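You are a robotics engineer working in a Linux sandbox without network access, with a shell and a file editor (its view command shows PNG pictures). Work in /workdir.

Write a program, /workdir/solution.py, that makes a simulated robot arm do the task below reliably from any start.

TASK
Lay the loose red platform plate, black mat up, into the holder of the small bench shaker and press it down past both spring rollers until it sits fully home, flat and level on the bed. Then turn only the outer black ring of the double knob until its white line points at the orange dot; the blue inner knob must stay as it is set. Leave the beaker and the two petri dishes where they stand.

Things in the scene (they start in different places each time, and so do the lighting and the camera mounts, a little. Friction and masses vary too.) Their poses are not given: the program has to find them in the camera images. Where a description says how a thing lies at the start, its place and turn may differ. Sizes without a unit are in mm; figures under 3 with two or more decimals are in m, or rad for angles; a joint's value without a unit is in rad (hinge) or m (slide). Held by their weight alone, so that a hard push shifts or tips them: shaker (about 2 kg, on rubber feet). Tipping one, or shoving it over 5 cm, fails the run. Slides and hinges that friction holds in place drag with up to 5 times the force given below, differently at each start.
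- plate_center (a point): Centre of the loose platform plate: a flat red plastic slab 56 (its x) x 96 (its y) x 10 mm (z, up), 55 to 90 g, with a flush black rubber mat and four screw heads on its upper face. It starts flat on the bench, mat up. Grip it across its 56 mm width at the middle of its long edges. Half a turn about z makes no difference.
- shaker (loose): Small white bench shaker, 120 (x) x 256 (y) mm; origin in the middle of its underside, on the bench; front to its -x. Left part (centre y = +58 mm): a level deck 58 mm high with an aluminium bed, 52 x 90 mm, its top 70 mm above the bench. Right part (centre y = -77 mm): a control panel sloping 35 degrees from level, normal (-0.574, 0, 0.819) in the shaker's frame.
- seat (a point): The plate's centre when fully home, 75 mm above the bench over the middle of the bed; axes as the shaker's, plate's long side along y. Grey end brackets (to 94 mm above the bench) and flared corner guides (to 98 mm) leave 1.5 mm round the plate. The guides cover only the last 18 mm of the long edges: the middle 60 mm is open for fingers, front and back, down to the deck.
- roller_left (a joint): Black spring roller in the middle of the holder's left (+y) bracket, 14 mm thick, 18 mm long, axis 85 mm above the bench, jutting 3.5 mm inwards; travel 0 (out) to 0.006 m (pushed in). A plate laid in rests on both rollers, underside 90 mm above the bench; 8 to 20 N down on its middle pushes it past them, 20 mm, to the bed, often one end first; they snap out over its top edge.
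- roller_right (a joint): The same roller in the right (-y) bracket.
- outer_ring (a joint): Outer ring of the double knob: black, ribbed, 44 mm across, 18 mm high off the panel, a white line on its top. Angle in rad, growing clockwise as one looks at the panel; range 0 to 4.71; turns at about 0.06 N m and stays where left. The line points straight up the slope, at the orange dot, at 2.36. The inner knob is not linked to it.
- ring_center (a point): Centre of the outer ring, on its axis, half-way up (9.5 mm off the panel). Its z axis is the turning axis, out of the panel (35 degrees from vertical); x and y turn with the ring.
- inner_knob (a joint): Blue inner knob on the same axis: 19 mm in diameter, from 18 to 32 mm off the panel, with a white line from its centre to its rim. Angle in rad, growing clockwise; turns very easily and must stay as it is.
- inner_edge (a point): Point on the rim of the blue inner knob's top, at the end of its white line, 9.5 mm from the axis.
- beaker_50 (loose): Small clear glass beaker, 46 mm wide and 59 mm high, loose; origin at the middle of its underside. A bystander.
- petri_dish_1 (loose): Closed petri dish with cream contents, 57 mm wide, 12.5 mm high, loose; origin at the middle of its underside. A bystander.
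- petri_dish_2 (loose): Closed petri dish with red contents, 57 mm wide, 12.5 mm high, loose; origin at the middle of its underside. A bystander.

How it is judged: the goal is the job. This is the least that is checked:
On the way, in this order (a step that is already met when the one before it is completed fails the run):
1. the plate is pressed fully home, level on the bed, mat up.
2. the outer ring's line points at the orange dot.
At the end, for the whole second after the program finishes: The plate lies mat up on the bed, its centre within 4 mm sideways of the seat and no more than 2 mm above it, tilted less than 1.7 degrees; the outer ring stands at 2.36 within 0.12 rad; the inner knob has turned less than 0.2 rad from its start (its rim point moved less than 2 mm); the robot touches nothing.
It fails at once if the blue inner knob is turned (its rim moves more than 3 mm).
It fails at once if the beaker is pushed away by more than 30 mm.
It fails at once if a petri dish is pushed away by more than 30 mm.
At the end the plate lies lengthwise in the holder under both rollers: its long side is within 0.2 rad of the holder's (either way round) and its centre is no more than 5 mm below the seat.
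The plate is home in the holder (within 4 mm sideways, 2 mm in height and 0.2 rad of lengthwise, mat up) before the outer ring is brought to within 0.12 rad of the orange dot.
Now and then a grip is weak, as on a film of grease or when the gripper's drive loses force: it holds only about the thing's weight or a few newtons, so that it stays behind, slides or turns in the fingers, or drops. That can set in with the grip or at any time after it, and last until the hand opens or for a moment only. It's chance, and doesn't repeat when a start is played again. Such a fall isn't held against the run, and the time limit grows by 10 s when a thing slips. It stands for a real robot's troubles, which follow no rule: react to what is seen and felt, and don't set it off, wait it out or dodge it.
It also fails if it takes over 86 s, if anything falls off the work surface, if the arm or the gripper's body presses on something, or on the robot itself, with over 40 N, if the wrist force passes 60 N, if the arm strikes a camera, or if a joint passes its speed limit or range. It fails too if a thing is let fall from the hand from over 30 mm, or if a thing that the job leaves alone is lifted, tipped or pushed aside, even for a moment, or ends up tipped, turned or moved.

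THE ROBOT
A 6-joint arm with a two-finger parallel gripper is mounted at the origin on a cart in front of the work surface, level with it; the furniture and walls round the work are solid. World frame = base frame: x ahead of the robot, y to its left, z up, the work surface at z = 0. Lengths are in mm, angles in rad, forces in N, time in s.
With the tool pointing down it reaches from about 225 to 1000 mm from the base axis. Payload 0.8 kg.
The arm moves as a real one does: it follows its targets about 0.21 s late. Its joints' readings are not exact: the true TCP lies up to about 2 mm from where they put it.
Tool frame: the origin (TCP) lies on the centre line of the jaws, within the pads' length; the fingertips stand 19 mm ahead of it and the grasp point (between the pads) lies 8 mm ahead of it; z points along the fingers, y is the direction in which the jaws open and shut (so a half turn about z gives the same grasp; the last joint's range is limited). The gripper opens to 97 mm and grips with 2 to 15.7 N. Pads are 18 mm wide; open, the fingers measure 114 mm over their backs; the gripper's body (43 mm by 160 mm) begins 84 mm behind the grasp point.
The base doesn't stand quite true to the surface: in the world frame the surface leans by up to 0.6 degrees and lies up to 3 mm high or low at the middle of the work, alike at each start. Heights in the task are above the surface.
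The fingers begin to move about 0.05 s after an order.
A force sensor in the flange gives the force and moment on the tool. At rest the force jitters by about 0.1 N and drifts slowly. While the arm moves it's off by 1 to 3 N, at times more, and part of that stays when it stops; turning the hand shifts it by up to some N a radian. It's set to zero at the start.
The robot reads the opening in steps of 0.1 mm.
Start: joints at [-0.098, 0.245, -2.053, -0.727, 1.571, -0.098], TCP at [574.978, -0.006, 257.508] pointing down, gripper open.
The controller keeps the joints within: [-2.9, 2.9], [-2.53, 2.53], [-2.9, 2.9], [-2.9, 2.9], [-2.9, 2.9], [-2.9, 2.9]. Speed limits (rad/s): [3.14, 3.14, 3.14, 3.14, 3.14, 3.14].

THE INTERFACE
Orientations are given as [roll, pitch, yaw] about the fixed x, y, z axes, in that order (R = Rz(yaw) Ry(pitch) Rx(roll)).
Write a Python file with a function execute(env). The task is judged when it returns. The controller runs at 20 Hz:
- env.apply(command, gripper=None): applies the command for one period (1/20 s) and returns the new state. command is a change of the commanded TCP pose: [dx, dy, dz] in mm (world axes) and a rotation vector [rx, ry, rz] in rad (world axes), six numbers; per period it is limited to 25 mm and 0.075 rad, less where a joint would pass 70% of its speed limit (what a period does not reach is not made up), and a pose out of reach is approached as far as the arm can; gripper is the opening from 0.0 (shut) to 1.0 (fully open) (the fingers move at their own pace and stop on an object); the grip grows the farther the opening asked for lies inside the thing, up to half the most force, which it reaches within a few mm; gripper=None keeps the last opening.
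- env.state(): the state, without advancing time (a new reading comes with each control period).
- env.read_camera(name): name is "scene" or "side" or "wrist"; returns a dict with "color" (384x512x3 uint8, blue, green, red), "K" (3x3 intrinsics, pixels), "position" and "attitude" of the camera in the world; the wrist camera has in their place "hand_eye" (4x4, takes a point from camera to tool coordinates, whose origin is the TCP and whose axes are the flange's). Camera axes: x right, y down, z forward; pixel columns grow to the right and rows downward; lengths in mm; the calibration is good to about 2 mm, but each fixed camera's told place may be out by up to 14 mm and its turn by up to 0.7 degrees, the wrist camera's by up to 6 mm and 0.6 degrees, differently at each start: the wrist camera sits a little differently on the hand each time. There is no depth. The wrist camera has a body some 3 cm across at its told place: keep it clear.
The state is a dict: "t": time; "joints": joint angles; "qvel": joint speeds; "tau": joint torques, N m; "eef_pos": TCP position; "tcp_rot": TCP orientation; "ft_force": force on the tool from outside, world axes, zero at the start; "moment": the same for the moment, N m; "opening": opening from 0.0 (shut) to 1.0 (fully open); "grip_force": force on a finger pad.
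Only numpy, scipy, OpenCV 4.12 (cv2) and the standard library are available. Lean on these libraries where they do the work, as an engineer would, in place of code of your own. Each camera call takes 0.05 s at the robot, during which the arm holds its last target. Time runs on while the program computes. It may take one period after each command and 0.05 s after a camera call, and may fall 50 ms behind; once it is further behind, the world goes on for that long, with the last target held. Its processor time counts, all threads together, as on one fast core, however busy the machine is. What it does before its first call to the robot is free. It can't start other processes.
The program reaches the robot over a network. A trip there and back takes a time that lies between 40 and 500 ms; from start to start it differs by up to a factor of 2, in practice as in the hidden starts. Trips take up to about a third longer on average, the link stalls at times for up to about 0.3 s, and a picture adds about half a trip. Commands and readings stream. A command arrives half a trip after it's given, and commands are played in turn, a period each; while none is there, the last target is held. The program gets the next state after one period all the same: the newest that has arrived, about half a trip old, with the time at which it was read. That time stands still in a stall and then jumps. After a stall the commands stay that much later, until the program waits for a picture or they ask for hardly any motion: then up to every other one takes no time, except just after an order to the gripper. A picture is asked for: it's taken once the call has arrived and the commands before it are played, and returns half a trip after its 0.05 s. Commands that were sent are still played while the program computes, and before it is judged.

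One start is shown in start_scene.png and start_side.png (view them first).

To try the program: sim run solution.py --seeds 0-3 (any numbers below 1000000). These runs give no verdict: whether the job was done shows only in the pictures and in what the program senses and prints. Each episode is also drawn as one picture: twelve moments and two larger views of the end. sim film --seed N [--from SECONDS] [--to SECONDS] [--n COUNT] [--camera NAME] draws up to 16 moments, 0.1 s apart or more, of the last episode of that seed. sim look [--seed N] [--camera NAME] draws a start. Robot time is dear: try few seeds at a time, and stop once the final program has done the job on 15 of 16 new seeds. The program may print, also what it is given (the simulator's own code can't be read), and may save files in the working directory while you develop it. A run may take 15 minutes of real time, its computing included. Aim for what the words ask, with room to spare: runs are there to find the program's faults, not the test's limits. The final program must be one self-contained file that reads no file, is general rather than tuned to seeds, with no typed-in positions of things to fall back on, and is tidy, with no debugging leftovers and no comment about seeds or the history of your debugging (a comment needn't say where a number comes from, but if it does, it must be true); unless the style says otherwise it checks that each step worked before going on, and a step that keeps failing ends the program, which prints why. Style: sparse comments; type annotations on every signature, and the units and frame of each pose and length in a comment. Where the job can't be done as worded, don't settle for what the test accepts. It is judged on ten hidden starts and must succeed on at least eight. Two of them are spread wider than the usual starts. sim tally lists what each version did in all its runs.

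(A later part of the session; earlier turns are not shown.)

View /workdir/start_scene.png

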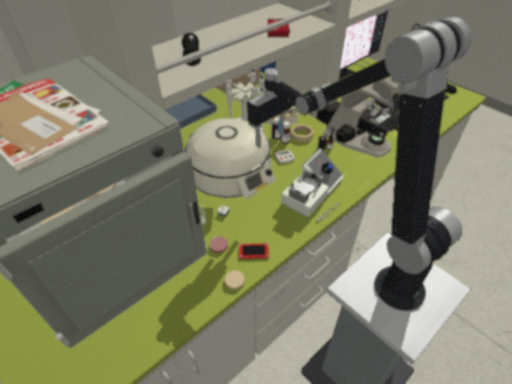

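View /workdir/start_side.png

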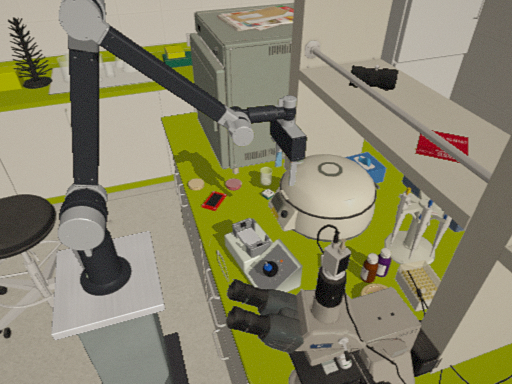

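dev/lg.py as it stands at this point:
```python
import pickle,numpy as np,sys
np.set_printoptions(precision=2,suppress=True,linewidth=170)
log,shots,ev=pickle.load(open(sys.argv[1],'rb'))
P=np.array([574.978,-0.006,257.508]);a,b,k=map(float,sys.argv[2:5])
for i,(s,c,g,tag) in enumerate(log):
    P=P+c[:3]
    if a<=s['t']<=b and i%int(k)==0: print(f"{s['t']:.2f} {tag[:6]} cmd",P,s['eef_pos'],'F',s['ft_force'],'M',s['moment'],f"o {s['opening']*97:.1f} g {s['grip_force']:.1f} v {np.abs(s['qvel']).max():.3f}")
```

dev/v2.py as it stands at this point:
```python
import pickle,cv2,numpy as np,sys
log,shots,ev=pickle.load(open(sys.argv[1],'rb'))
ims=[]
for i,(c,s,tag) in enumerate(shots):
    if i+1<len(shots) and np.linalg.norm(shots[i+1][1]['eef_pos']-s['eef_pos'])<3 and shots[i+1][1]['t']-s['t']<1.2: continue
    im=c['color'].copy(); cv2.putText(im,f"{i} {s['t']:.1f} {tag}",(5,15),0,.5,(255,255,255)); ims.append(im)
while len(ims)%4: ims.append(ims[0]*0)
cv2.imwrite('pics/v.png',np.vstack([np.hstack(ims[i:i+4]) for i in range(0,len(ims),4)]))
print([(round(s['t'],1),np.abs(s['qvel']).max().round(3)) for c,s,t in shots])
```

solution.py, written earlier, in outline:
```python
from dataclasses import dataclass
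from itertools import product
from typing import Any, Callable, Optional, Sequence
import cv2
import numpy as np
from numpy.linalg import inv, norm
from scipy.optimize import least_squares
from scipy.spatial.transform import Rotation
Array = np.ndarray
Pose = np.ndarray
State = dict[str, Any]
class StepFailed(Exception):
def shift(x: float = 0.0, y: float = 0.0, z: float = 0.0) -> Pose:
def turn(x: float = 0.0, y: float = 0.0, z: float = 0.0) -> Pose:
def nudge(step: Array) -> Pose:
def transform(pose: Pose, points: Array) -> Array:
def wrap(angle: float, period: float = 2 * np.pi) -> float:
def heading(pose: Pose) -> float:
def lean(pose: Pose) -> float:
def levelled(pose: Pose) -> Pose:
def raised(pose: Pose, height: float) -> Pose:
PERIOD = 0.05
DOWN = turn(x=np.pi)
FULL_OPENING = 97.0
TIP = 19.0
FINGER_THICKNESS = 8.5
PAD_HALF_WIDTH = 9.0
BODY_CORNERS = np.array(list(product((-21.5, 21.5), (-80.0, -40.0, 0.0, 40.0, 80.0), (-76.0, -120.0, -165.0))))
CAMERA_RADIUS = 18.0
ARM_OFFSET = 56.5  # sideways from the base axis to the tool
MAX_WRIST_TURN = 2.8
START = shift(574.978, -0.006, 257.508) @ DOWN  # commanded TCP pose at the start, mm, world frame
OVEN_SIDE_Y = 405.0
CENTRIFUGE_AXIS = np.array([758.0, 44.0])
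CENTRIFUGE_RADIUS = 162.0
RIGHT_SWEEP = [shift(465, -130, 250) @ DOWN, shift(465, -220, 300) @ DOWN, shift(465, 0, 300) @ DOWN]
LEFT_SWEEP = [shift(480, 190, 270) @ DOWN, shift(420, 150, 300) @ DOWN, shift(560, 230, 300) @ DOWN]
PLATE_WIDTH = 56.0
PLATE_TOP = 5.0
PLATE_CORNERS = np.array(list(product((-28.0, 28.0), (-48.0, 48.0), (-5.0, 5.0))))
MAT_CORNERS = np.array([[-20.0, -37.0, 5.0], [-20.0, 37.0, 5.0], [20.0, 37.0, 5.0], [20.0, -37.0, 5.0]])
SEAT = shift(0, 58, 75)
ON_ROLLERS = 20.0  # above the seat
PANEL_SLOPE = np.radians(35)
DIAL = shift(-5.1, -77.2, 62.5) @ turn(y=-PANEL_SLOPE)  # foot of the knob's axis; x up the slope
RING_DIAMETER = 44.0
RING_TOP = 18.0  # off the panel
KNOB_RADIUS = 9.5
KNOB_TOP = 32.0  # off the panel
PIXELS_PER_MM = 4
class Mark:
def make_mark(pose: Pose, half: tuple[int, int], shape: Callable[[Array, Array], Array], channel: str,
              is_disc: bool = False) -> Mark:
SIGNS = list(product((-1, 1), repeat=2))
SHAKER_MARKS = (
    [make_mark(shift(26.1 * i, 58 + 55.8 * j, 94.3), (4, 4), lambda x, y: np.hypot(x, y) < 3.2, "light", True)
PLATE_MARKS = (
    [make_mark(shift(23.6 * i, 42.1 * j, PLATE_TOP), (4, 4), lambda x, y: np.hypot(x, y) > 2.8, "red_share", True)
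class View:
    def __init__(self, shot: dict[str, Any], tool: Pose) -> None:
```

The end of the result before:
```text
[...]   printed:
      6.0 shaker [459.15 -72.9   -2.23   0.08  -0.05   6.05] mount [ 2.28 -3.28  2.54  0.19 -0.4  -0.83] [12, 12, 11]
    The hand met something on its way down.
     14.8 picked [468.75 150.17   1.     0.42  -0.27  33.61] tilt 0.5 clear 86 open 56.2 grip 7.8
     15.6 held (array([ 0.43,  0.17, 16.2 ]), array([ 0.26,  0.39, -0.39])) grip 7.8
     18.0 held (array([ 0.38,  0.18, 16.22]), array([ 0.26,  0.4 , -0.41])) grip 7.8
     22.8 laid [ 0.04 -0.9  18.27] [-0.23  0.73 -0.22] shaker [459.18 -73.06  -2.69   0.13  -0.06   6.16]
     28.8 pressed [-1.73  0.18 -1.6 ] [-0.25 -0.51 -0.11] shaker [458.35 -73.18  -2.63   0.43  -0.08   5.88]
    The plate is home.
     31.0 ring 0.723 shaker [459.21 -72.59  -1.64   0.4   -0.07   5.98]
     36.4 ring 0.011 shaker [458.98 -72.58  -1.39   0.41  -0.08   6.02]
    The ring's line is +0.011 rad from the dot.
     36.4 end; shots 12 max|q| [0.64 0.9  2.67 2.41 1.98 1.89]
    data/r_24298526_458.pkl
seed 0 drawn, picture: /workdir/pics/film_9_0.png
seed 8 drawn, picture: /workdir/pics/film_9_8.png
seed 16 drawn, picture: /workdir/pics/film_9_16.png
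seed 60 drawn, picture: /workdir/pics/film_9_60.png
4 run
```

```bash
cd /workdir; python3 dev/lg.py data/r_24278945_467.pkl 9.8 13 2; python3 dev/lg.py data/r_24299014_458.pkl 11 14 2;python3 dev/lg.py data/r_24298526_458.pkl 11.5 14 2;  python3 dev/v2.py data/r_24278945_467.pkl; sim film --seed 0 --from 10 --to 12.2 --n 4 --camera side
```

View /workdir/pics/v.png

View /workdir/pics/film_9_0.png

```text
10.03 pick cmd [600. 280. 230.] [599.95 279.91 230.18] F [-0.5  -0.49 -0.04] M [-0.02  0.01  0.01] o 97.0 g 0.0 v 0.003
10.14 pick cmd [600.02 280.04 229.94] [599.98 279.95 230.09] F [-0.59 -0.28  0.29] M [-0.01  0.   -0.01] o 97.0 g 0.0 v 0.001
10.24 pick cmd [600.35 280.6  229.11] [599.98 279.97 230.05] F [-0.38 -0.51  0.45] M [-0.01  0.    0.02] o 93.8 g 0.0 v 0.002
10.34 pick cmd [601.26 282.14 226.83] [599.99 279.99 230.02] F [-0.34 -0.55  0.21] M [-0.01  0.03 -0.02] o 80.9 g 0.0 v 0.002
10.44 pick cmd [602.47 284.19 223.78] [600.04 280.04 229.93] F [-0.57  0.22  0.27] M [-0.    0.02 -0.  ] o 68.7 g 0.0 v 0.145
10.53 pick cmd [603.7  286.29 220.67] [600.28 280.25 229.49] F [-0.55 -0.24  0.17] M [-0.    0.05 -0.01] o 66.3 g 0.0 v 0.411
10.63 pick cmd [604.94 288.39 217.56] [601.48 279.95 228.41] F [  4.33 -20.54   2.04] M [-0.41 -0.14 -0.61] o 66.1 g 0.0 v 0.722
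10.74 pick cmd [606.17 290.49 214.44] [603.87 278.81 226.52] F [  4.35 -26.21   2.87] M [-0.57 -0.16 -0.56] o 65.9 g 0.0 v 1.127
10.84 pick cmd [607.4  292.58 211.33] [605.84 278.62 223.81] F [  3.14 -28.57   1.83] M [-0.64 -0.13 -0.32] o 65.9 g 0.0 v 1.266
10.94 pick cmd [608.64 294.68 208.22] [607.08 280.13 220.56] F [  1.75 -22.77   1.1 ] M [-0.6  -0.05  0.01] o 65.9 g 0.0 v 1.319
11.04 pick cmd [609.87 296.78 205.11] [607.75 283.39 217.09] F [-2.18 -9.39  1.25] M [-0.26  0.08  0.11] o 65.9 g 0.0 v 1.323
11.14 pick cmd [611.11 298.87 202.  ] [607.88 287.88 213.73] F [-6.83 -1.4   0.69] M [-0.05  0.19  0.07] o 65.9 g 0.0 v 1.319
11.24 pick cmd [612.34 300.97 198.89] [608.25 291.88 210.55] F [-6.89 -0.99  0.06] M [-0.05  0.21  0.08] o 65.9 g 0.0 v 1.337
11.33 pick cmd [613.57 303.07 195.78] [609.13 294.33 207.69] F [-8.31 -2.24  0.13] M [-0.06  0.22  0.07] o 65.9 g 0.0 v 1.339
11.44 pick cmd [614.81 305.17 192.67] [610.38 296.78 204.32] F [-8.13 -3.98 -0.99] M [-0.11  0.25  0.08] o 65.9 g 0.0 v 1.341
11.54 pick cmd [616.04 307.26 189.56] [611.6  298.92 201.2 ] F [-8.19 -4.64 -0.51] M [-0.11  0.24  0.1 ] o 65.9 g 0.0 v 1.342
11.64 pick cmd [617.28 309.36 186.44] [612.84 301.02 198.09] F [-9.16 -5.5   2.48] M [-0.15  0.26  0.08] o 65.9 g 0.0 v 1.341
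11.72 pick cmd [618.51 311.46 183.33] [613.86 302.77 195.5 ] F [-8.99 -6.41  1.84] M [-0.2   0.25  0.11] o 65.9 g 0.0 v 1.342
11.84 pick cmd [619.74 313.55 180.22] [615.3  305.22 191.87] F [-10.    -7.91   1.1 ] M [-0.24  0.27  0.13] o 65.9 g 0.0 v 1.342
11.94 pick cmd [620.98 315.65 177.11] [616.54 307.32 188.75] F [-8.56 -8.19  0.63] M [-0.27  0.26  0.1 ] o 65.9 g 0.0 v 1.344
12.04 pick cmd [622.21 317.75 174.  ] [617.77 309.41 185.64] F [-9.85 -8.99  0.53] M [-0.28  0.26  0.09] o 65.9 g 0.0 v 1.344
11.03 pick cmd [511.32  84.63  30.18] [511.61  84.95  48.5 ] F [-3.27 -1.69  0.22] M [ 0.04 -0.08 -0.06] o 65.9 g 0.0 v 0.242
11.14 pick cmd [511.32  84.63  27.18] [511.    84.57  40.27] F [-3.92 -2.01 -0.88] M [ 0.03 -0.06 -0.06] o 65.9 g 0.0 v 0.145
11.24 pick cmd [511.32  84.63  24.18] [510.98  84.49  36.63] F [-4.12 -0.61 -0.28] M [ 0.02 -0.07 -0.06] o 65.9 g 0.0 v 0.086
11.33 pick cmd [511.32  84.63  21.18] [511.15  84.5   34.61] F [-3.96 -1.54  0.02] M [ 0.03 -0.08 -0.05] o 65.9 g 0.0 v 0.077
11.43 pick cmd [511.32  84.63  18.39] [511.11  84.5   32.04] F [-3.33 -1.54 -0.53] M [ 0.03 -0.05 -0.04] o 65.9 g 0.0 v 0.077
11.53 pick cmd [511.32  84.63  17.43] [510.85  84.48  29.03] F [-3.38 -1.45  0.09] M [ 0.02 -0.05 -0.06] o 65.9 g 0.0 v 0.083
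11.64 pick cmd [511.32  84.63  17.43] [510.46  84.46  25.6 ] F [-3.53 -1.94 -0.08] M [ 0.03 -0.07 -0.04] o 65.9 g 0.0 v 0.083
11.68 pick cmd [511.32  84.63  17.43] [510.31  84.46  24.28] F [-3.37 -1.44 -0.15] M [ 0.02 -0.08 -0.05] o 65.9 g 0.0 v 0.083
11.83 pick cmd [511.32  84.63  17.43] [509.69  84.42  19.76] F [-3.68 -1.16 -0.33] M [ 0.03 -0.07 -0.04] o 65.9 g 0.0 v 0.065
11.93 pick cmd [511.32  84.63  17.43] [509.41  84.41  17.99] F [-3.2  -1.2  -0.72] M [ 0.03 -0.06 -0.03] o 65.9 g 0.0 v 0.034
12.03 pick cmd [511.06  84.6   17.67] [509.45  84.43  17.68] F [-11.03  -2.86   9.59] M [-0.    1.18  0.1 ] o 65.9 g 4.8 v 0.003
12.14 pick cmd [509.7   84.45  18.95] [509.46  84.43  17.69] F [-11.41  -2.68   8.23] M [0.02 1.23 0.1 ] o 65.9 g 4.2 v 0.001
12.23 pick cmd [509.44  84.42  19.19] [509.46  84.43  17.69] F [-11.37  -2.57   8.01] M [-0.01  1.25  0.1 ] o 65.9 g 4.0 v 0.001
12.33 pick cmd [509.44  84.42  19.19] [509.46  84.43  17.69] F [-11.26  -2.53   8.2 ] M [0.02 1.24 0.12] o 65.9 g 4.0 v 0.001
12.43 pick cmd [509.44  84.42  19.19] [509.46  84.43  17.69] F [-11.16  -2.4    8.14] M [0.02 1.25 0.1 ] o 65.9 g 4.0 v 0.001
12.53 pick cmd [509.44  84.42  19.19] [509.46  84.43  17.69] F [-11.39  -2.49   7.88] M [0.03 1.24 0.11] o 65.9 g 4.0 v 0.001
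12.63 pick cmd [509.44  84.42  19.19] [509.46  84.43  17.69] F [-11.33  -2.66   7.97] M [0.02 1.24 0.12] o 65.9 g 4.0 v 0.001
12.74 pick cmd [509.44  84.42  19.19] [509.45  84.43  17.69] F [-10.81  -2.7    8.58] M [0.04 1.18 0.09] o 65.9 g 4.3 v 0.001
12.84 pick cmd [509.44  84.42  19.19] [509.45  84.43  17.69] F [-10.8   -2.4    8.83] M [0.04 1.17 0.11] o 65.9 g 4.4 v 0.000
12.93 pick cmd [509.44  84.42  19.19] [509.45  84.43  17.68] F [-11.11  -2.57   8.8 ] M [0.02 1.17 0.12] o 65.9 g 4.4 v 0.001
13.03 pick cmd [509.44  84.42  19.19] [509.45  84.43  17.68] F [-11.17  -2.55   8.84] M [0.04 1.18 0.11] o 65.9 g 4.4 v 0.001
13.14 pick cmd [509.44  84.42  19.19] [509.45  84.43  17.68] F [-10.93  -2.52   8.82] M [0.02 1.18 0.12] o 65.9 g 4.4 v 0.001
13.22 pick cmd [509.44  84.42  19.19] [509.45  84.43  17.69] F [-11.01  -2.5    8.79] M [0.02 1.18 0.1 ] o 65.9 g 4.4 v 0.001
13.33 pick cmd [509.44  84.42  19.19] [509.46  84.43  17.69] F [-10.89  -2.29   8.46] M [0.01 1.19 0.09] o 65.9 g 4.4 v 0.001
13.43 pick cmd [509.44  84.42  19.19] [509.46  84.43  17.68] F [-11.01  -2.37   8.68] M [0.02 1.16 0.1 ] o 65.9 g 4.4 v 0.001
13.53 pick cmd [509.44  84.42  19.19] [509.45  84.43  17.68] F [-10.85  -2.74   8.85] M [0.01 1.17 0.1 ] o 65.9 g 4.4 v 0.001
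13.63 pick cmd [509.44  84.42  19.19] [509.45  84.43  17.69] F [-10.9   -2.47   8.57] M [0.02 1.18 0.1 ] o 65.9 g 4.4 v 0.000
13.73 pick cmd [509.44  84.42  19.42] [509.63  84.41  17.72] F [-3.44 -1.14  0.88] M [ 0.12 -0.17 -0.05] o 63.5 g 0.5 v 0.010
13.84 pick cmd [509.44  84.42  21.73] [509.64  84.45  17.71] F [-2.39 -0.77  2.13] M [ 0.12 -0.25 -0.04] o 56.2 g 8.2 v 0.002
13.93 pick cmd [509.44  84.42  25.11] [509.64  84.45  17.7 ] F [-2.06 -0.58  3.73] M [ 0.16 -0.4  -0.05] o 56.2 g 8.5 v 0.005
11.50 pick cmd [468.75 150.17  27.25] [468.98 150.38  40.93] F [-2.03  5.34 -0.27] M [0.01 0.   0.03] o 65.9 g 0.0 v 0.109
11.60 pick cmd [468.75 150.17  24.25] [468.82 150.25  37.81] F [-2.02  5.56  0.19] M [0.02 0.01 0.05] o 65.9 g 0.0 v 0.073
11.69 pick cmd [468.75 150.17  21.25] [468.78 150.2   35.83] F [-2.5   5.04  0.07] M [ 0.01 -0.    0.03] o 65.9 g 0.0 v 0.065
11.80 pick cmd [468.75 150.17  18.46] [468.7  150.17  33.35] F [-2.4   4.97  0.55] M [-0.01 -0.01  0.04] o 65.9 g 0.0 v 0.076
11.90 pick cmd [468.75 150.17  17.5 ] [468.43 150.1   30.49] F [-2.72  5.26  0.33] M [ 0.02 -0.    0.05] o 65.9 g 0.0 v 0.086
12.00 pick cmd [468.75 150.17  17.5 ] [468.1  150.04  27.41] F [-2.44  5.62  0.22] M [0.02 0.01 0.06] o 65.9 g 0.0 v 0.089
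12.10 pick cmd [468.75 150.17  17.5 ] [467.73 149.95  24.29] F [-2.71  5.65 -0.13] M [0.01 0.01 0.05] o 65.9 g 0.0 v 0.088
12.19 pick cmd [468.75 150.17  17.5 ] [467.36 149.88  21.47] F [-2.31  5.27 -0.02] M [-0.    0.    0.03] o 65.9 g 0.0 v 0.083
12.29 pick cmd [468.75 150.17  17.5 ] [466.95 149.79  18.91] F [-2.11  5.48  0.68] M [0.   0.   0.05] o 65.9 g 0.0 v 0.054
12.40 pick cmd [468.5  150.12  17.81] [466.97 149.79  18.2 ] F [-12.82   1.88  15.07] M [-0.3   1.65  0.17] o 65.9 g 7.2 v 0.005
12.50 pick cmd [467.17 149.84  19.43] [466.99 149.79  18.17] F [-14.71   1.31  16.62] M [-0.38  1.98  0.18] o 65.8 g 7.9 v 0.008
12.60 pick cmd [466.91 149.78  19.74] [467.01 149.8   18.16] F [-16.24   0.92  17.55] M [-0.41  2.17  0.22] o 65.8 g 8.5 v 0.000
12.70 pick cmd [466.91 149.78  19.74] [467.01 149.8   18.16] F [-15.64   0.98  17.28] M [-0.42  2.13  0.2 ] o 65.8 g 8.4 v 0.003
12.80 pick cmd [466.91 149.78  19.74] [466.97 149.78  18.17] F [-12.71   1.6   15.82] M [-0.32  1.58  0.15] o 65.8 g 7.6 v 0.001
12.90 pick cmd [466.91 149.78  19.74] [466.96 149.78  18.17] F [-11.77   1.99  15.39] M [-0.28  1.44  0.14] o 65.8 g 7.4 v 0.001
12.99 pick cmd [466.91 149.78  19.74] [466.96 149.78  18.17] F [-11.39   2.04  14.98] M [-0.27  1.37  0.14] o 65.9 g 7.3 v 0.001
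13.10 pick cmd [466.91 149.78  19.74] [466.95 149.78  18.16] F [-11.02   2.17  15.86] M [-0.25  1.29  0.14] o 65.9 g 7.7 v 0.001
13.19 pick cmd [466.91 149.78  19.74] [466.96 149.78  18.17] F [-11.1    2.19  15.87] M [-0.26  1.29  0.13] o 65.9 g 7.7 v 0.001
13.30 pick cmd [466.91 149.78  19.74] [466.95 149.78  18.17] F [-10.98   2.1   15.98] M [-0.25  1.28  0.12] o 65.9 g 7.7 v 0.001
13.39 pick cmd [466.91 149.78  19.74] [466.95 149.78  18.17] F [-11.23   2.08  16.02] M [-0.27  1.3   0.13] o 65.9 g 7.7 v 0.001
13.50 pick cmd [466.91 149.78  19.74] [466.95 149.78  18.17] F [-11.28   2.27  15.83] M [-0.26  1.29  0.12] o 65.9 g 7.7 v 0.001
13.60 pick cmd [466.91 149.78  19.74] [466.95 149.78  18.16] F [-11.22   1.92  15.89] M [-0.24  1.28  0.14] o 65.9 g 7.7 v 0.001
13.70 pick cmd [466.91 149.78  19.74] [466.95 149.78  18.17] F [-11.33   2.05  15.93] M [-0.25  1.29  0.14] o 65.9 g 7.7 v 0.001
13.79 pick cmd [466.91 149.78  19.74] [466.95 149.78  18.16] F [-11.4    2.19  15.81] M [-0.27  1.3   0.14] o 65.9 g 7.7 v 0.001
13.90 pick cmd [466.91 149.78  19.74] [466.96 149.78  18.17] F [-11.14   2.42  15.72] M [-0.24  1.28  0.13] o 65.9 g 7.7 v 0.001
13.98 pick cmd [466.91 149.78  19.74] [466.96 149.78  18.17] F [-11.19   1.87  15.96] M [-0.24  1.27  0.13] o 65.9 g 7.7 v 0.001
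[(1.7, np.float64(0.003)), (3.4, np.float64(0.011)), (5.8, np.float64(0.005)), (8.2, np.float64(0.011)), (10.0, np.float64(0.003))]
picture: /workdir/pics/part_0_0.png
```

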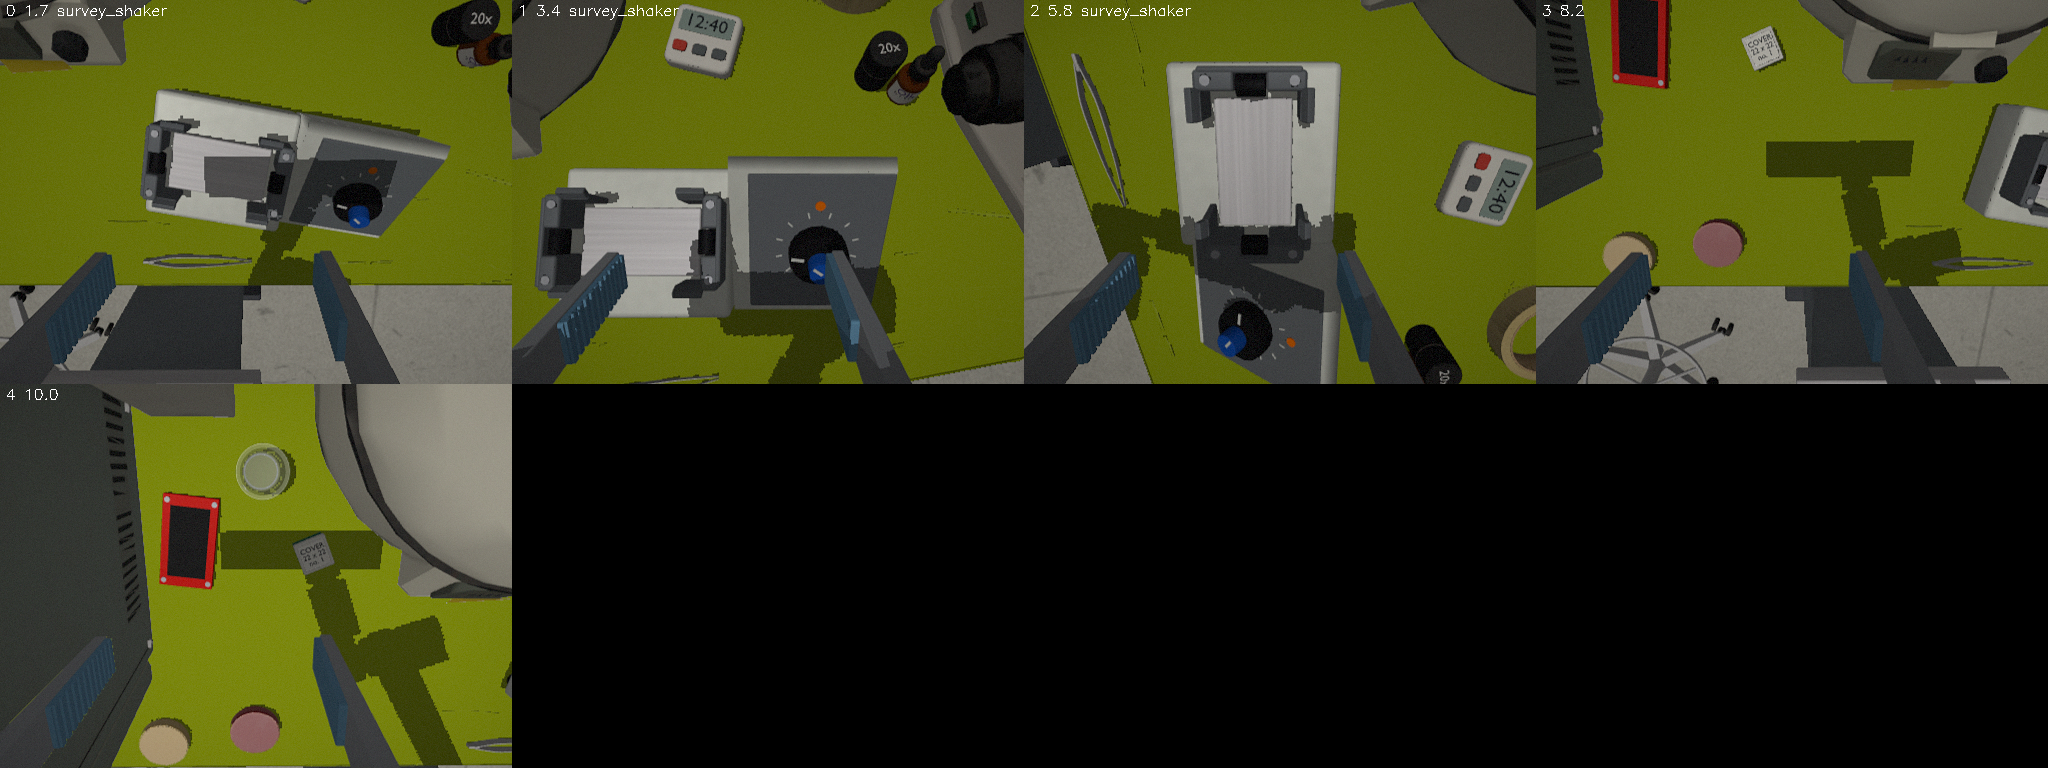

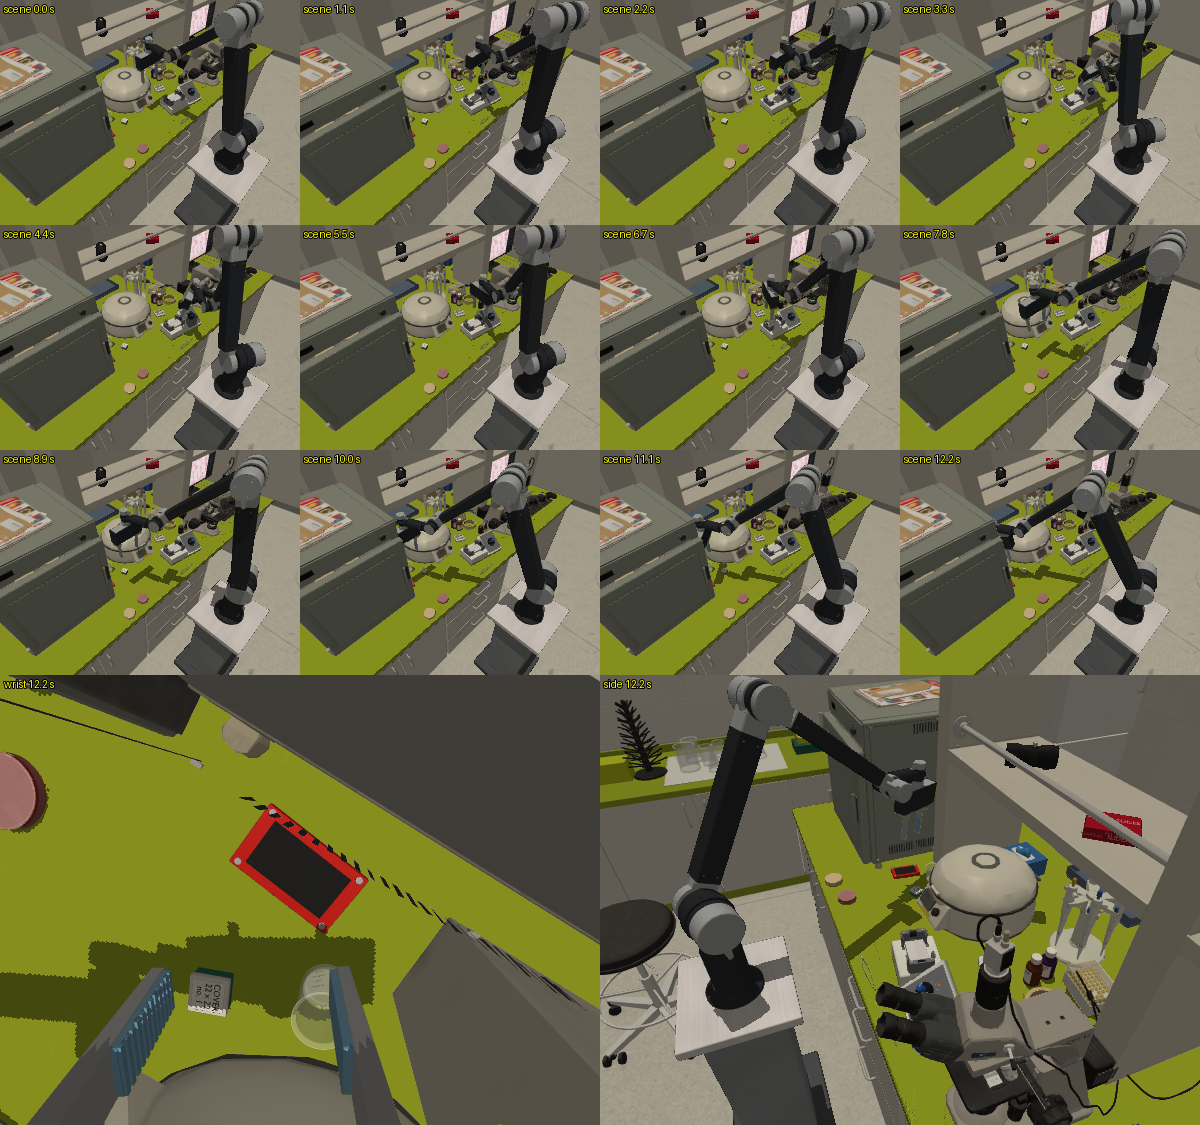

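```bash
cd /workdir; cat > dev/t2.py <<'E'
import sys,pickle,glob,time; sys.path.insert(0,'.')
from solution import *
np.set_printoptions(precision=2,suppress=True,linewidth=170)
def tool(s):
    p=shift(*s['eef_pos']);p[:3,:3]=Rotation.from_euler('xyz',s['tcp_rot']).as_matrix();return p
log,shots,ev=pickle.load(open('data/r_24278945_467.pkl','rb'))
for s,c,g,t in log:
    if s['t']>10.45 and (s['t']<11.2 or s['t']>11.9): print(round(s['t'],2),s['tcp_rot'][2].round(2),transform(tool(s),BODY_CORNERS)[:,1].max().round(1),s['ft_force'])
e=Eye();e.mount_error=ev[0][1]
V=[View(c,tool(s)) for c,s,t in shots]
print(e.find_plate(V[4]))
out=[]
for z in (0,20):
  for i in (3,4):
    M=inv(e.camera(V[i])); H=V[i].intrinsics@M[:3]@np.array([[0,-.5,800],[-.5,0,450],[0,0,z],[0,0,1.]])
    im=cv2.warpPerspective((255*(shots[i][0]['color']/255)**.6).astype('u1'),H,(500,900),flags=cv2.WARP_INVERSE_MAP|1)
    for y in range(200,451,50): cv2.line(im,(2*(450-y),0),(2*(450-y),900),(255,255,0)); cv2.putText(im,str(y),(2*(450-y),890),0,.5,(255,255,255))
    for x in range(400,801,50): cv2.line(im,(0,2*(800-x)),(500,2*(800-x)),(255,255,0)); cv2.putText(im,str(x),(460,2*(800-x)),0,.5,(255,255,255))
    out.append(im)
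cv2.imwrite('pics/v.png',np.hstack(out))
E
python3 dev/t2.py
```

View /workdir/pics/v.png

```text
10.49 0.01 360.4 [-0.46 -0.27 -0.14]
10.53 0.03 360.9 [-0.55 -0.24  0.17]
10.59 0.06 361.6 [ 0.52 -4.64  0.91]
10.63 0.08 361.9 [  4.33 -20.54   2.04]
10.68 0.12 362.0 [  3.98 -22.87   3.07]
10.74 0.18 362.2 [  4.35 -26.21   2.87]
10.78 0.23 362.3 [  2.65 -27.72   2.95]
10.84 0.3 362.5 [  3.14 -28.57   1.83]
10.89 0.37 362.6 [  3.64 -28.42   2.4 ]
10.94 0.43 362.6 [  1.75 -22.77   1.1 ]
10.99 0.5 362.5 [ -1.51 -11.24   0.4 ]
11.04 0.57 362.5 [-2.18 -9.39  1.25]
11.09 0.63 362.5 [-3.82 -6.5   0.21]
11.14 0.7 362.6 [-6.83 -1.4   0.69]
11.19 0.77 362.2 [-7.22 -0.24 -0.44]
11.94 1.78 344.2 [-8.56 -8.19  0.63]
11.99 1.85 350.1 [-9.27 -8.32  0.66]
12.04 1.91 355.8 [-9.85 -8.99  0.53]
12.09 1.98 361.2 [-8.54 -9.15  0.78]
[[  0.12  -0.99  -0.   612.5 ]
 [  0.99   0.12  -0.   329.01]
 [  0.    -0.     1.     0.48]
 [  0.     0.     0.     1.  ]]
```

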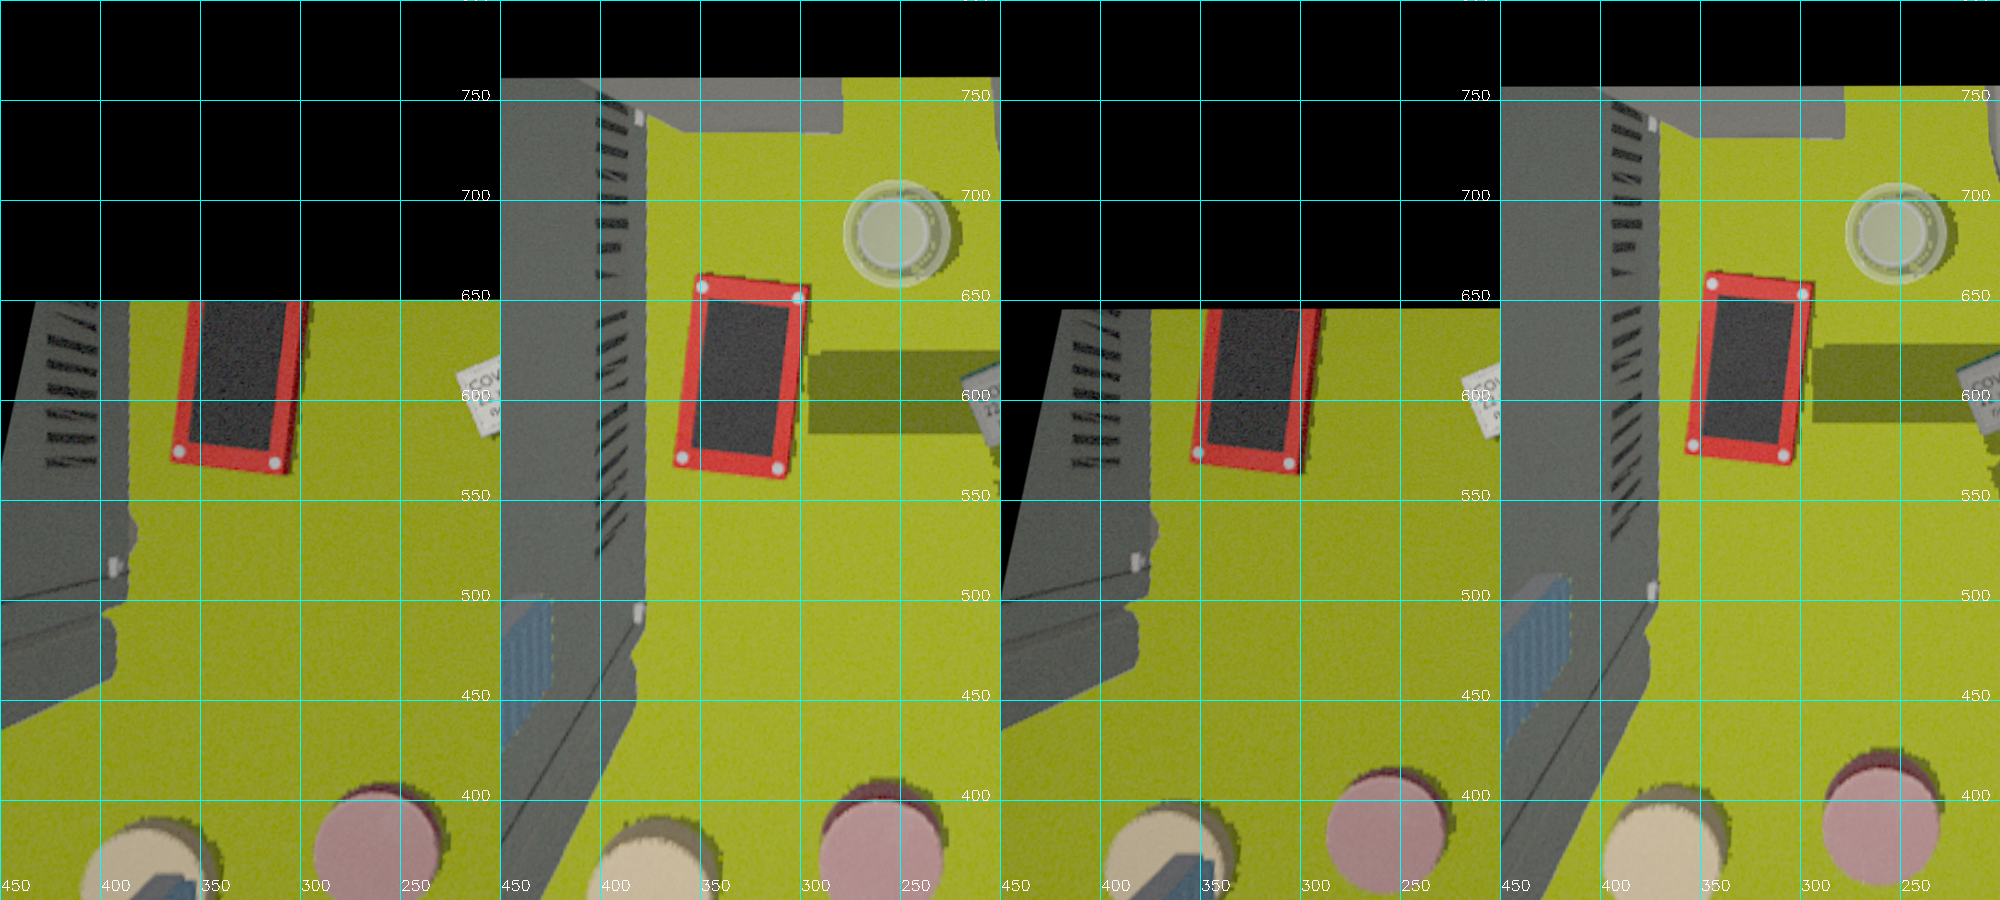

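```bash
cd /workdir; cat > dev/cal.py <<'E'
import sys,pickle,glob,time; sys.path.insert(0,'.')
from solution import *
import solution as S
np.set_printoptions(precision=2,suppress=True,linewidth=170)
def tool(s):
    p=shift(*s['eef_pos']);p[:3,:3]=Rotation.from_euler('xyz',s['tcp_rot']).as_matrix();return p
SP=np.array([m.pose[:3,3] for m in SHAKER_MARKS]);PP=np.array([m.pose[:3,3] for m in PLATE_MARKS])
idx=lambda P,pts:np.array([norm(P-p,axis=1).argmin() for p in pts],int)
runs=[]
for f in sorted(glob.glob('data/r_*')):
    log,shots,ev=pickle.load(open(f,'rb'))
    if not any(e[0]=='pressed' for e in ev) or any(e[0]=='refound' for e in ev) or any(l[3]=='drag' for l in log): continue
    e=Eye();e.mount_error=ev[0][1];e.shaker=ev[0][2];obs=[];P={}
    for i,(c,s,tag) in enumerate(shots):
        if i+1<len(shots) and norm(shots[i+1][1]['eef_pos']-s['eef_pos'])<3 and shots[i+1][1]['t']-s['t']<1.2: continue
        v=View(c,tool(s));cam=e.camera(v)
        if tag in('survey_shaker','lay_in','press','read_ring'):
            p,q=fit_pose(sight(v,cam,e.shaker,SHAKER_MARKS,4),cam,e.shaker,[3,3,3,.01,.01,.01]); obs.append(('s',v.tool@v.told_mount,idx(SP,q.points),q.pixels,tag))
        if tag in('','pick','press'):
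            k='h' if tag=='press' else 'b'; p=e.find_plate(v,e.shaker@SEAT)
            if p is None: continue
            if k=='h' and (inv(e.shaker)@p)[0,0]<0 or k=='b' and k in P and P[k][:3,0]@p[:3,0]<0: p=p@turn(z=np.pi)
            P[k]=p;p,q=fit_pose(sight(v,cam,p,PLATE_MARKS,1.5),cam,p,[3,3,3,.1,.1,.1]); obs.append((k,v.tool@v.told_mount,idx(PP,q.points),q.pixels,tag))
    L=[l[0] for l in log if l[3]=='press'];zp=min(s['eef_pos'][2] for s in L)
    L=[l[0] for l in log if l[3]=='pick'];zl=min(s['eef_pos'][2] for s in L);fz=[s['ft_force'][2] for s in L if s['eef_pos'][2]<zl+.3 and s['opening']>.65]
    touched=len(fz)>0 and max(fz)>5
    print(f,'press contact - predicted',round(zp-99-(e.shaker@SEAT)[2,3]+75,2),'zp',round(zp,2),'bench',round(zl-19,2),touched,'plate',P['b'][:3,3])
    runs.append((e.mount_error,e.shaker,levelled(P['b']),obs,zp,zl if touched else None))
K=v.intrinsics
def model(g):
    sp=SP.copy(); sp[:4,0]+=np.sign(sp[:4,0])*g[4]; sp[:4,1]+=np.sign(sp[:4,1]-58)*g[5]; sp[:4,2]+=g[6]; sp[4:]+=g[7:10]
    pp=PP.copy(); pp[:4,:2]+=np.sign(pp[:4,:2])*g[10:12]; pp[4:,:2]+=np.sign(pp[4:,:2])*g[12:14]; pp[:4,2]+=g[14]; pp[4:,2]+=g[15]; return sp,pp
G=16;N=21
def res(x,show=False):
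    g=x[:G];sp,pp=model(g);out=[g/np.array([KS,KS,KS,KS/3,1,1,.3,1,1,1,1,1,1,1,.4,.2])]
    for r,(m,sh,pb,obs,zp,zl) in enumerate(runs):
        y=x[G+N*r:G+N*r+N]*([1,1,1,.01,.01,.01]*3+[1,1,.01]);M=nudge(m+y[:6]);B={'s':sh@nudge(y[6:12]),'b':pb@nudge(y[12:18])};B['h']=B['s']@SEAT@shift(*y[18:20])@turn(z=y[20])
        for k,C,i,px,tag in obs:
            q=transform(inv(C@M)@B[k],(sp if k=='s' else pp)[i]);n=q[:,:2]/q[:,2:]
            e=(K[0,0]+g[0])*n*(1+g[3]/100*(n**2).sum(1,keepdims=True))+K[:2,2]+g[1:3]-px
            mu=e.mean(0); out+=[((e-mu)/.2).ravel(),mu/.5]
            if show: print('  ',k,tag,len(i),mu,(e-mu).std().round(2))
        c=[((B['s']@SEAT)[2,3]+24-zp)/.4, 0 if zl is None else (B['b'][2,3]+14-zl)/.4]
        out+=[c,(m+y[:6])/[4,4,4,.007,.007,.007],y[15:17]/.007,y[18:20]/2]
        if show: print(r,(m+y[:6])*[1,1,1,57,57,57],B['s'][:3,3],B['s'][:2,2]*57,B['b'][:3,3],np.array(c)*.4)
    return np.concatenate(out)
for KS in (.001,4):
    r=least_squares(res,np.zeros(G+N*len(runs)),loss='soft_l1',f_scale=1.5,max_nfev=12)
    print('cost',r.cost,'K',r.x[:4],'scr',r.x[4:7],'dial',r.x[7:10],'pl',r.x[10:G]);print('sd',np.sqrt(np.diag(np.linalg.pinv(r.jac.T@r.jac)))[:G])
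    if len(sys.argv)>1: res(r.x,True)
E
time python3 dev/cal.py v
```

```text
data/r_24216991_461.pkl press contact - predicted -1.74 zp 97.33 bench -0.26 False plate [496.4  244.51   3.68]
data/r_24298526_458.pkl press contact - predicted 0.54 zp 97.39 bench -0.85 True plate [468.75 150.17   1.  ]
data/r_24298926_464.pkl press contact - predicted 0.59 zp 96.84 bench 1.25 False plate [501.03  48.02   0.61]
data/r_24299014_458.pkl press contact - predicted 0.11 zp 96.62 bench -1.32 True plate [511.32  84.63   0.93]
cost 262.93099075949385 K [-0. -0.  0. -0.] scr [-0.03 -0.15  0.51] dial [-0.1  -0.07  0.36] pl [-0.15 -0.08 -0.19 -0.32 -0.02 -0.04]
sd [0.   0.   0.   0.   0.02 0.03 0.26 0.04 0.06 0.28 0.04 0.06 0.03 0.05 0.18 0.17]
   s survey_shaker 12 [-0.45  0.27] 0.12
   s survey_shaker 11 [0.75 0.36] 0.19
   s survey_shaker 11 [ 0.32 -1.67] 0.16
   b  8 [0.87 0.5 ] 0.09
   b pick 8 [-0.39  0.1 ] 0.04
   s lay_in 9 [-0.77  1.  ] 0.26
   s press 11 [ 0.03 -0.9 ] 0.26
   h press 8 [0.03 0.03] 0.12
   s read_ring 11 [ 0.25 -0.43] 0.15
   s read_ring 9 [ 0.81 -0.12] 0.2
0 [ 2.29 -3.68  0.64  0.15  0.13 -0.22] [462.97 -77.36  -1.84] [ 0.06 -0.3 ] [496.48 245.06   3.84] [0.14 0.  ]
   s survey_shaker 12 [-0.07  0.78] 0.15
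   s survey_shaker 12 [0.42 0.07] 0.25
   s survey_shaker 11 [-0.59 -1.45] 0.19
   b  8 [0.82 0.56] 0.09
   b pick 8 [-0.29  0.2 ] 0.04
   s lay_in 8 [-0.12  0.5 ] 0.12
   s press 12 [-0.69 -1.11] 0.28
   h press 8 [ 0.05 -0.16] 0.06
   s read_ring 11 [ 0.03 -0.06] 0.13
   s read_ring 10 [1.25 0.27] 0.15
1 [ 0.99 -2.1   1.34  0.21 -0.22 -0.57] [458.26 -72.39  -1.62] [-0.14 -0.3 ] [469.22 150.71   3.81] [ 0.28 -0.35]
   s survey_shaker 11 [-0.38  0.33] 0.09
   s survey_shaker 12 [ 0.22 -0.06] 0.21
   s survey_shaker 11 [-0.36 -0.68] 0.19
   b  8 [0.5  0.99] 0.07
   b pick 8 [-0.23 -0.4 ] 0.15
   s lay_in 11 [0.11 0.12] 0.11
   s press 11 [-0.35 -0.54] 0.31
   h press 8 [ 0.03 -0.06] 0.06
   s read_ring 11 [-0.14  0.21] 0.08
   s read_ring 10 [0.74 0.11] 0.15
2 [ 0.43 -4.49  2.66  0.27 -0.16 -0.32] [ 464.79 -150.69   -2.2 ] [-0.17 -0.27] [501.05  48.46   2.9 ] [0.25 0.  ]
   s survey_shaker 12 [-0.28  0.31] 0.11
   s survey_shaker 12 [ 0.32 -0.02] 0.16
   s survey_shaker 11 [-0.13 -1.35] 0.16
   b  8 [0.83 0.28] 0.1
   b pick 8 [-0.21  0.19] 0.08
   s lay_in 12 [-0.4  0. ] 0.31
   s press 12 [-0.6  -0.52] 0.13
   h press 8 [-0.02 -0.05] 0.07
   s read_ring 10 [ 0.09 -0.36] 0.12
   s read_ring 9 [0.8  0.36] 0.31
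3 [-3.94  3.43  0.35 -0.01 -0.23 -0.38] [ 458.29 -206.67   -2.14] [-0.15 -0.39] [511.9   85.13   3.4 ] [ 0.59 -0.28]
cost 244.7239699257257 K [-1.55 -0.63 -0.63 -0.38] scr [-0.02 -0.09  0.57] dial [-0.1  -0.22  0.4 ] pl [-0.12 -0.01 -0.16 -0.26 -0.13 -0.14]
sd [0.37 0.31 0.44 0.11 0.02 0.03 0.27 0.04 0.06 0.29 0.04 0.06 0.04 0.06 0.2  0.19]
   s survey_shaker 12 [-0.63  0.19] 0.1
   s survey_shaker 11 [0.52 0.32] 0.18
   s survey_shaker 11 [ 0.06 -1.41] 0.16
   b  8 [0.68 0.59] 0.11
   b pick 8 [-0.47  0.1 ] 0.04
   s lay_in 9 [-0.92  1.19] 0.24
   s press 11 [-0.02 -0.7 ] 0.28
   h press 8 [0.01 0.09] 0.12
   s read_ring 11 [ 0.45 -0.38] 0.15
   s read_ring 9 [ 0.73 -0.36] 0.19
0 [ 1.86 -3.94  1.65  0.23  0.18 -0.3 ] [463.02 -77.45  -1.89] [ 0.09 -0.25] [496.43 244.96   3.69] [0.05 0.  ]
   s survey_shaker 12 [-0.2   0.71] 0.14
   s survey_shaker 12 [0.27 0.03] 0.22
   s survey_shaker 11 [-0.77 -1.26] 0.2
   b  8 [0.45 0.69] 0.09
   b pick 8 [-0.32  0.16] 0.05
   s lay_in 8 [-0.27  0.66] 0.12
   s press 12 [-0.73 -0.94] 0.26
   h press 8 [ 0.02 -0.07] 0.05
   s read_ring 11 [ 0.22 -0.07] 0.13
   s read_ring 10 [1.22 0.08] 0.13
1 [ 0.6  -2.31  2.33  0.3  -0.19 -0.64] [458.3  -72.42  -1.68] [-0.11 -0.26] [469.18 150.6    3.73] [ 0.19 -0.43]
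   s survey_shaker 11 [-0.5   0.35] 0.08
   s survey_shaker 12 [ 0.19 -0.09] 0.17
   s survey_shaker 11 [-0.57 -0.78] 0.18
   b  8 [0.18 1.12] 0.09
   b pick 8 [-0.09 -0.54] 0.15
   s lay_in 11 [0.07 0.28] 0.1
   s press 11 [-0.3  -0.36] 0.29
   h press 8 [ 0.02 -0.06] 0.06
   s read_ring 11 [0.01 0.21] 0.08
   s read_ring 10 [ 0.85 -0.03] 0.13
2 [ 0.18 -4.67  3.7   0.33 -0.2  -0.41] [ 464.65 -150.66   -2.31] [-0.1  -0.26] [501.1   48.33   2.8 ] [0.11 0.  ]
   s survey_shaker 12 [-0.41  0.41] 0.09
   s survey_shaker 12 [ 0.38 -0.08] 0.11
   s survey_shaker 11 [-0.27 -1.56] 0.14
   b  8 [0.57 0.38] 0.07
   b pick 8 [-0.25  0.15] 0.09
   s lay_in 12 [-0.35  0.17] 0.32
   s press 12 [-0.46 -0.35] 0.12
   h press 8 [-0.03 -0.05] 0.07
   s read_ring 10 [ 0.26 -0.36] 0.11
   s read_ring 9 [1.03 0.19] 0.3
3 [-4.19  3.25  1.43  0.04 -0.29 -0.48] [ 458.07 -206.65   -2.29] [-0.07 -0.36] [511.9   85.24   3.36] [ 0.44 -0.32]

real	0m3.830s
user	0m9.292s
sys	0m0.136s
```

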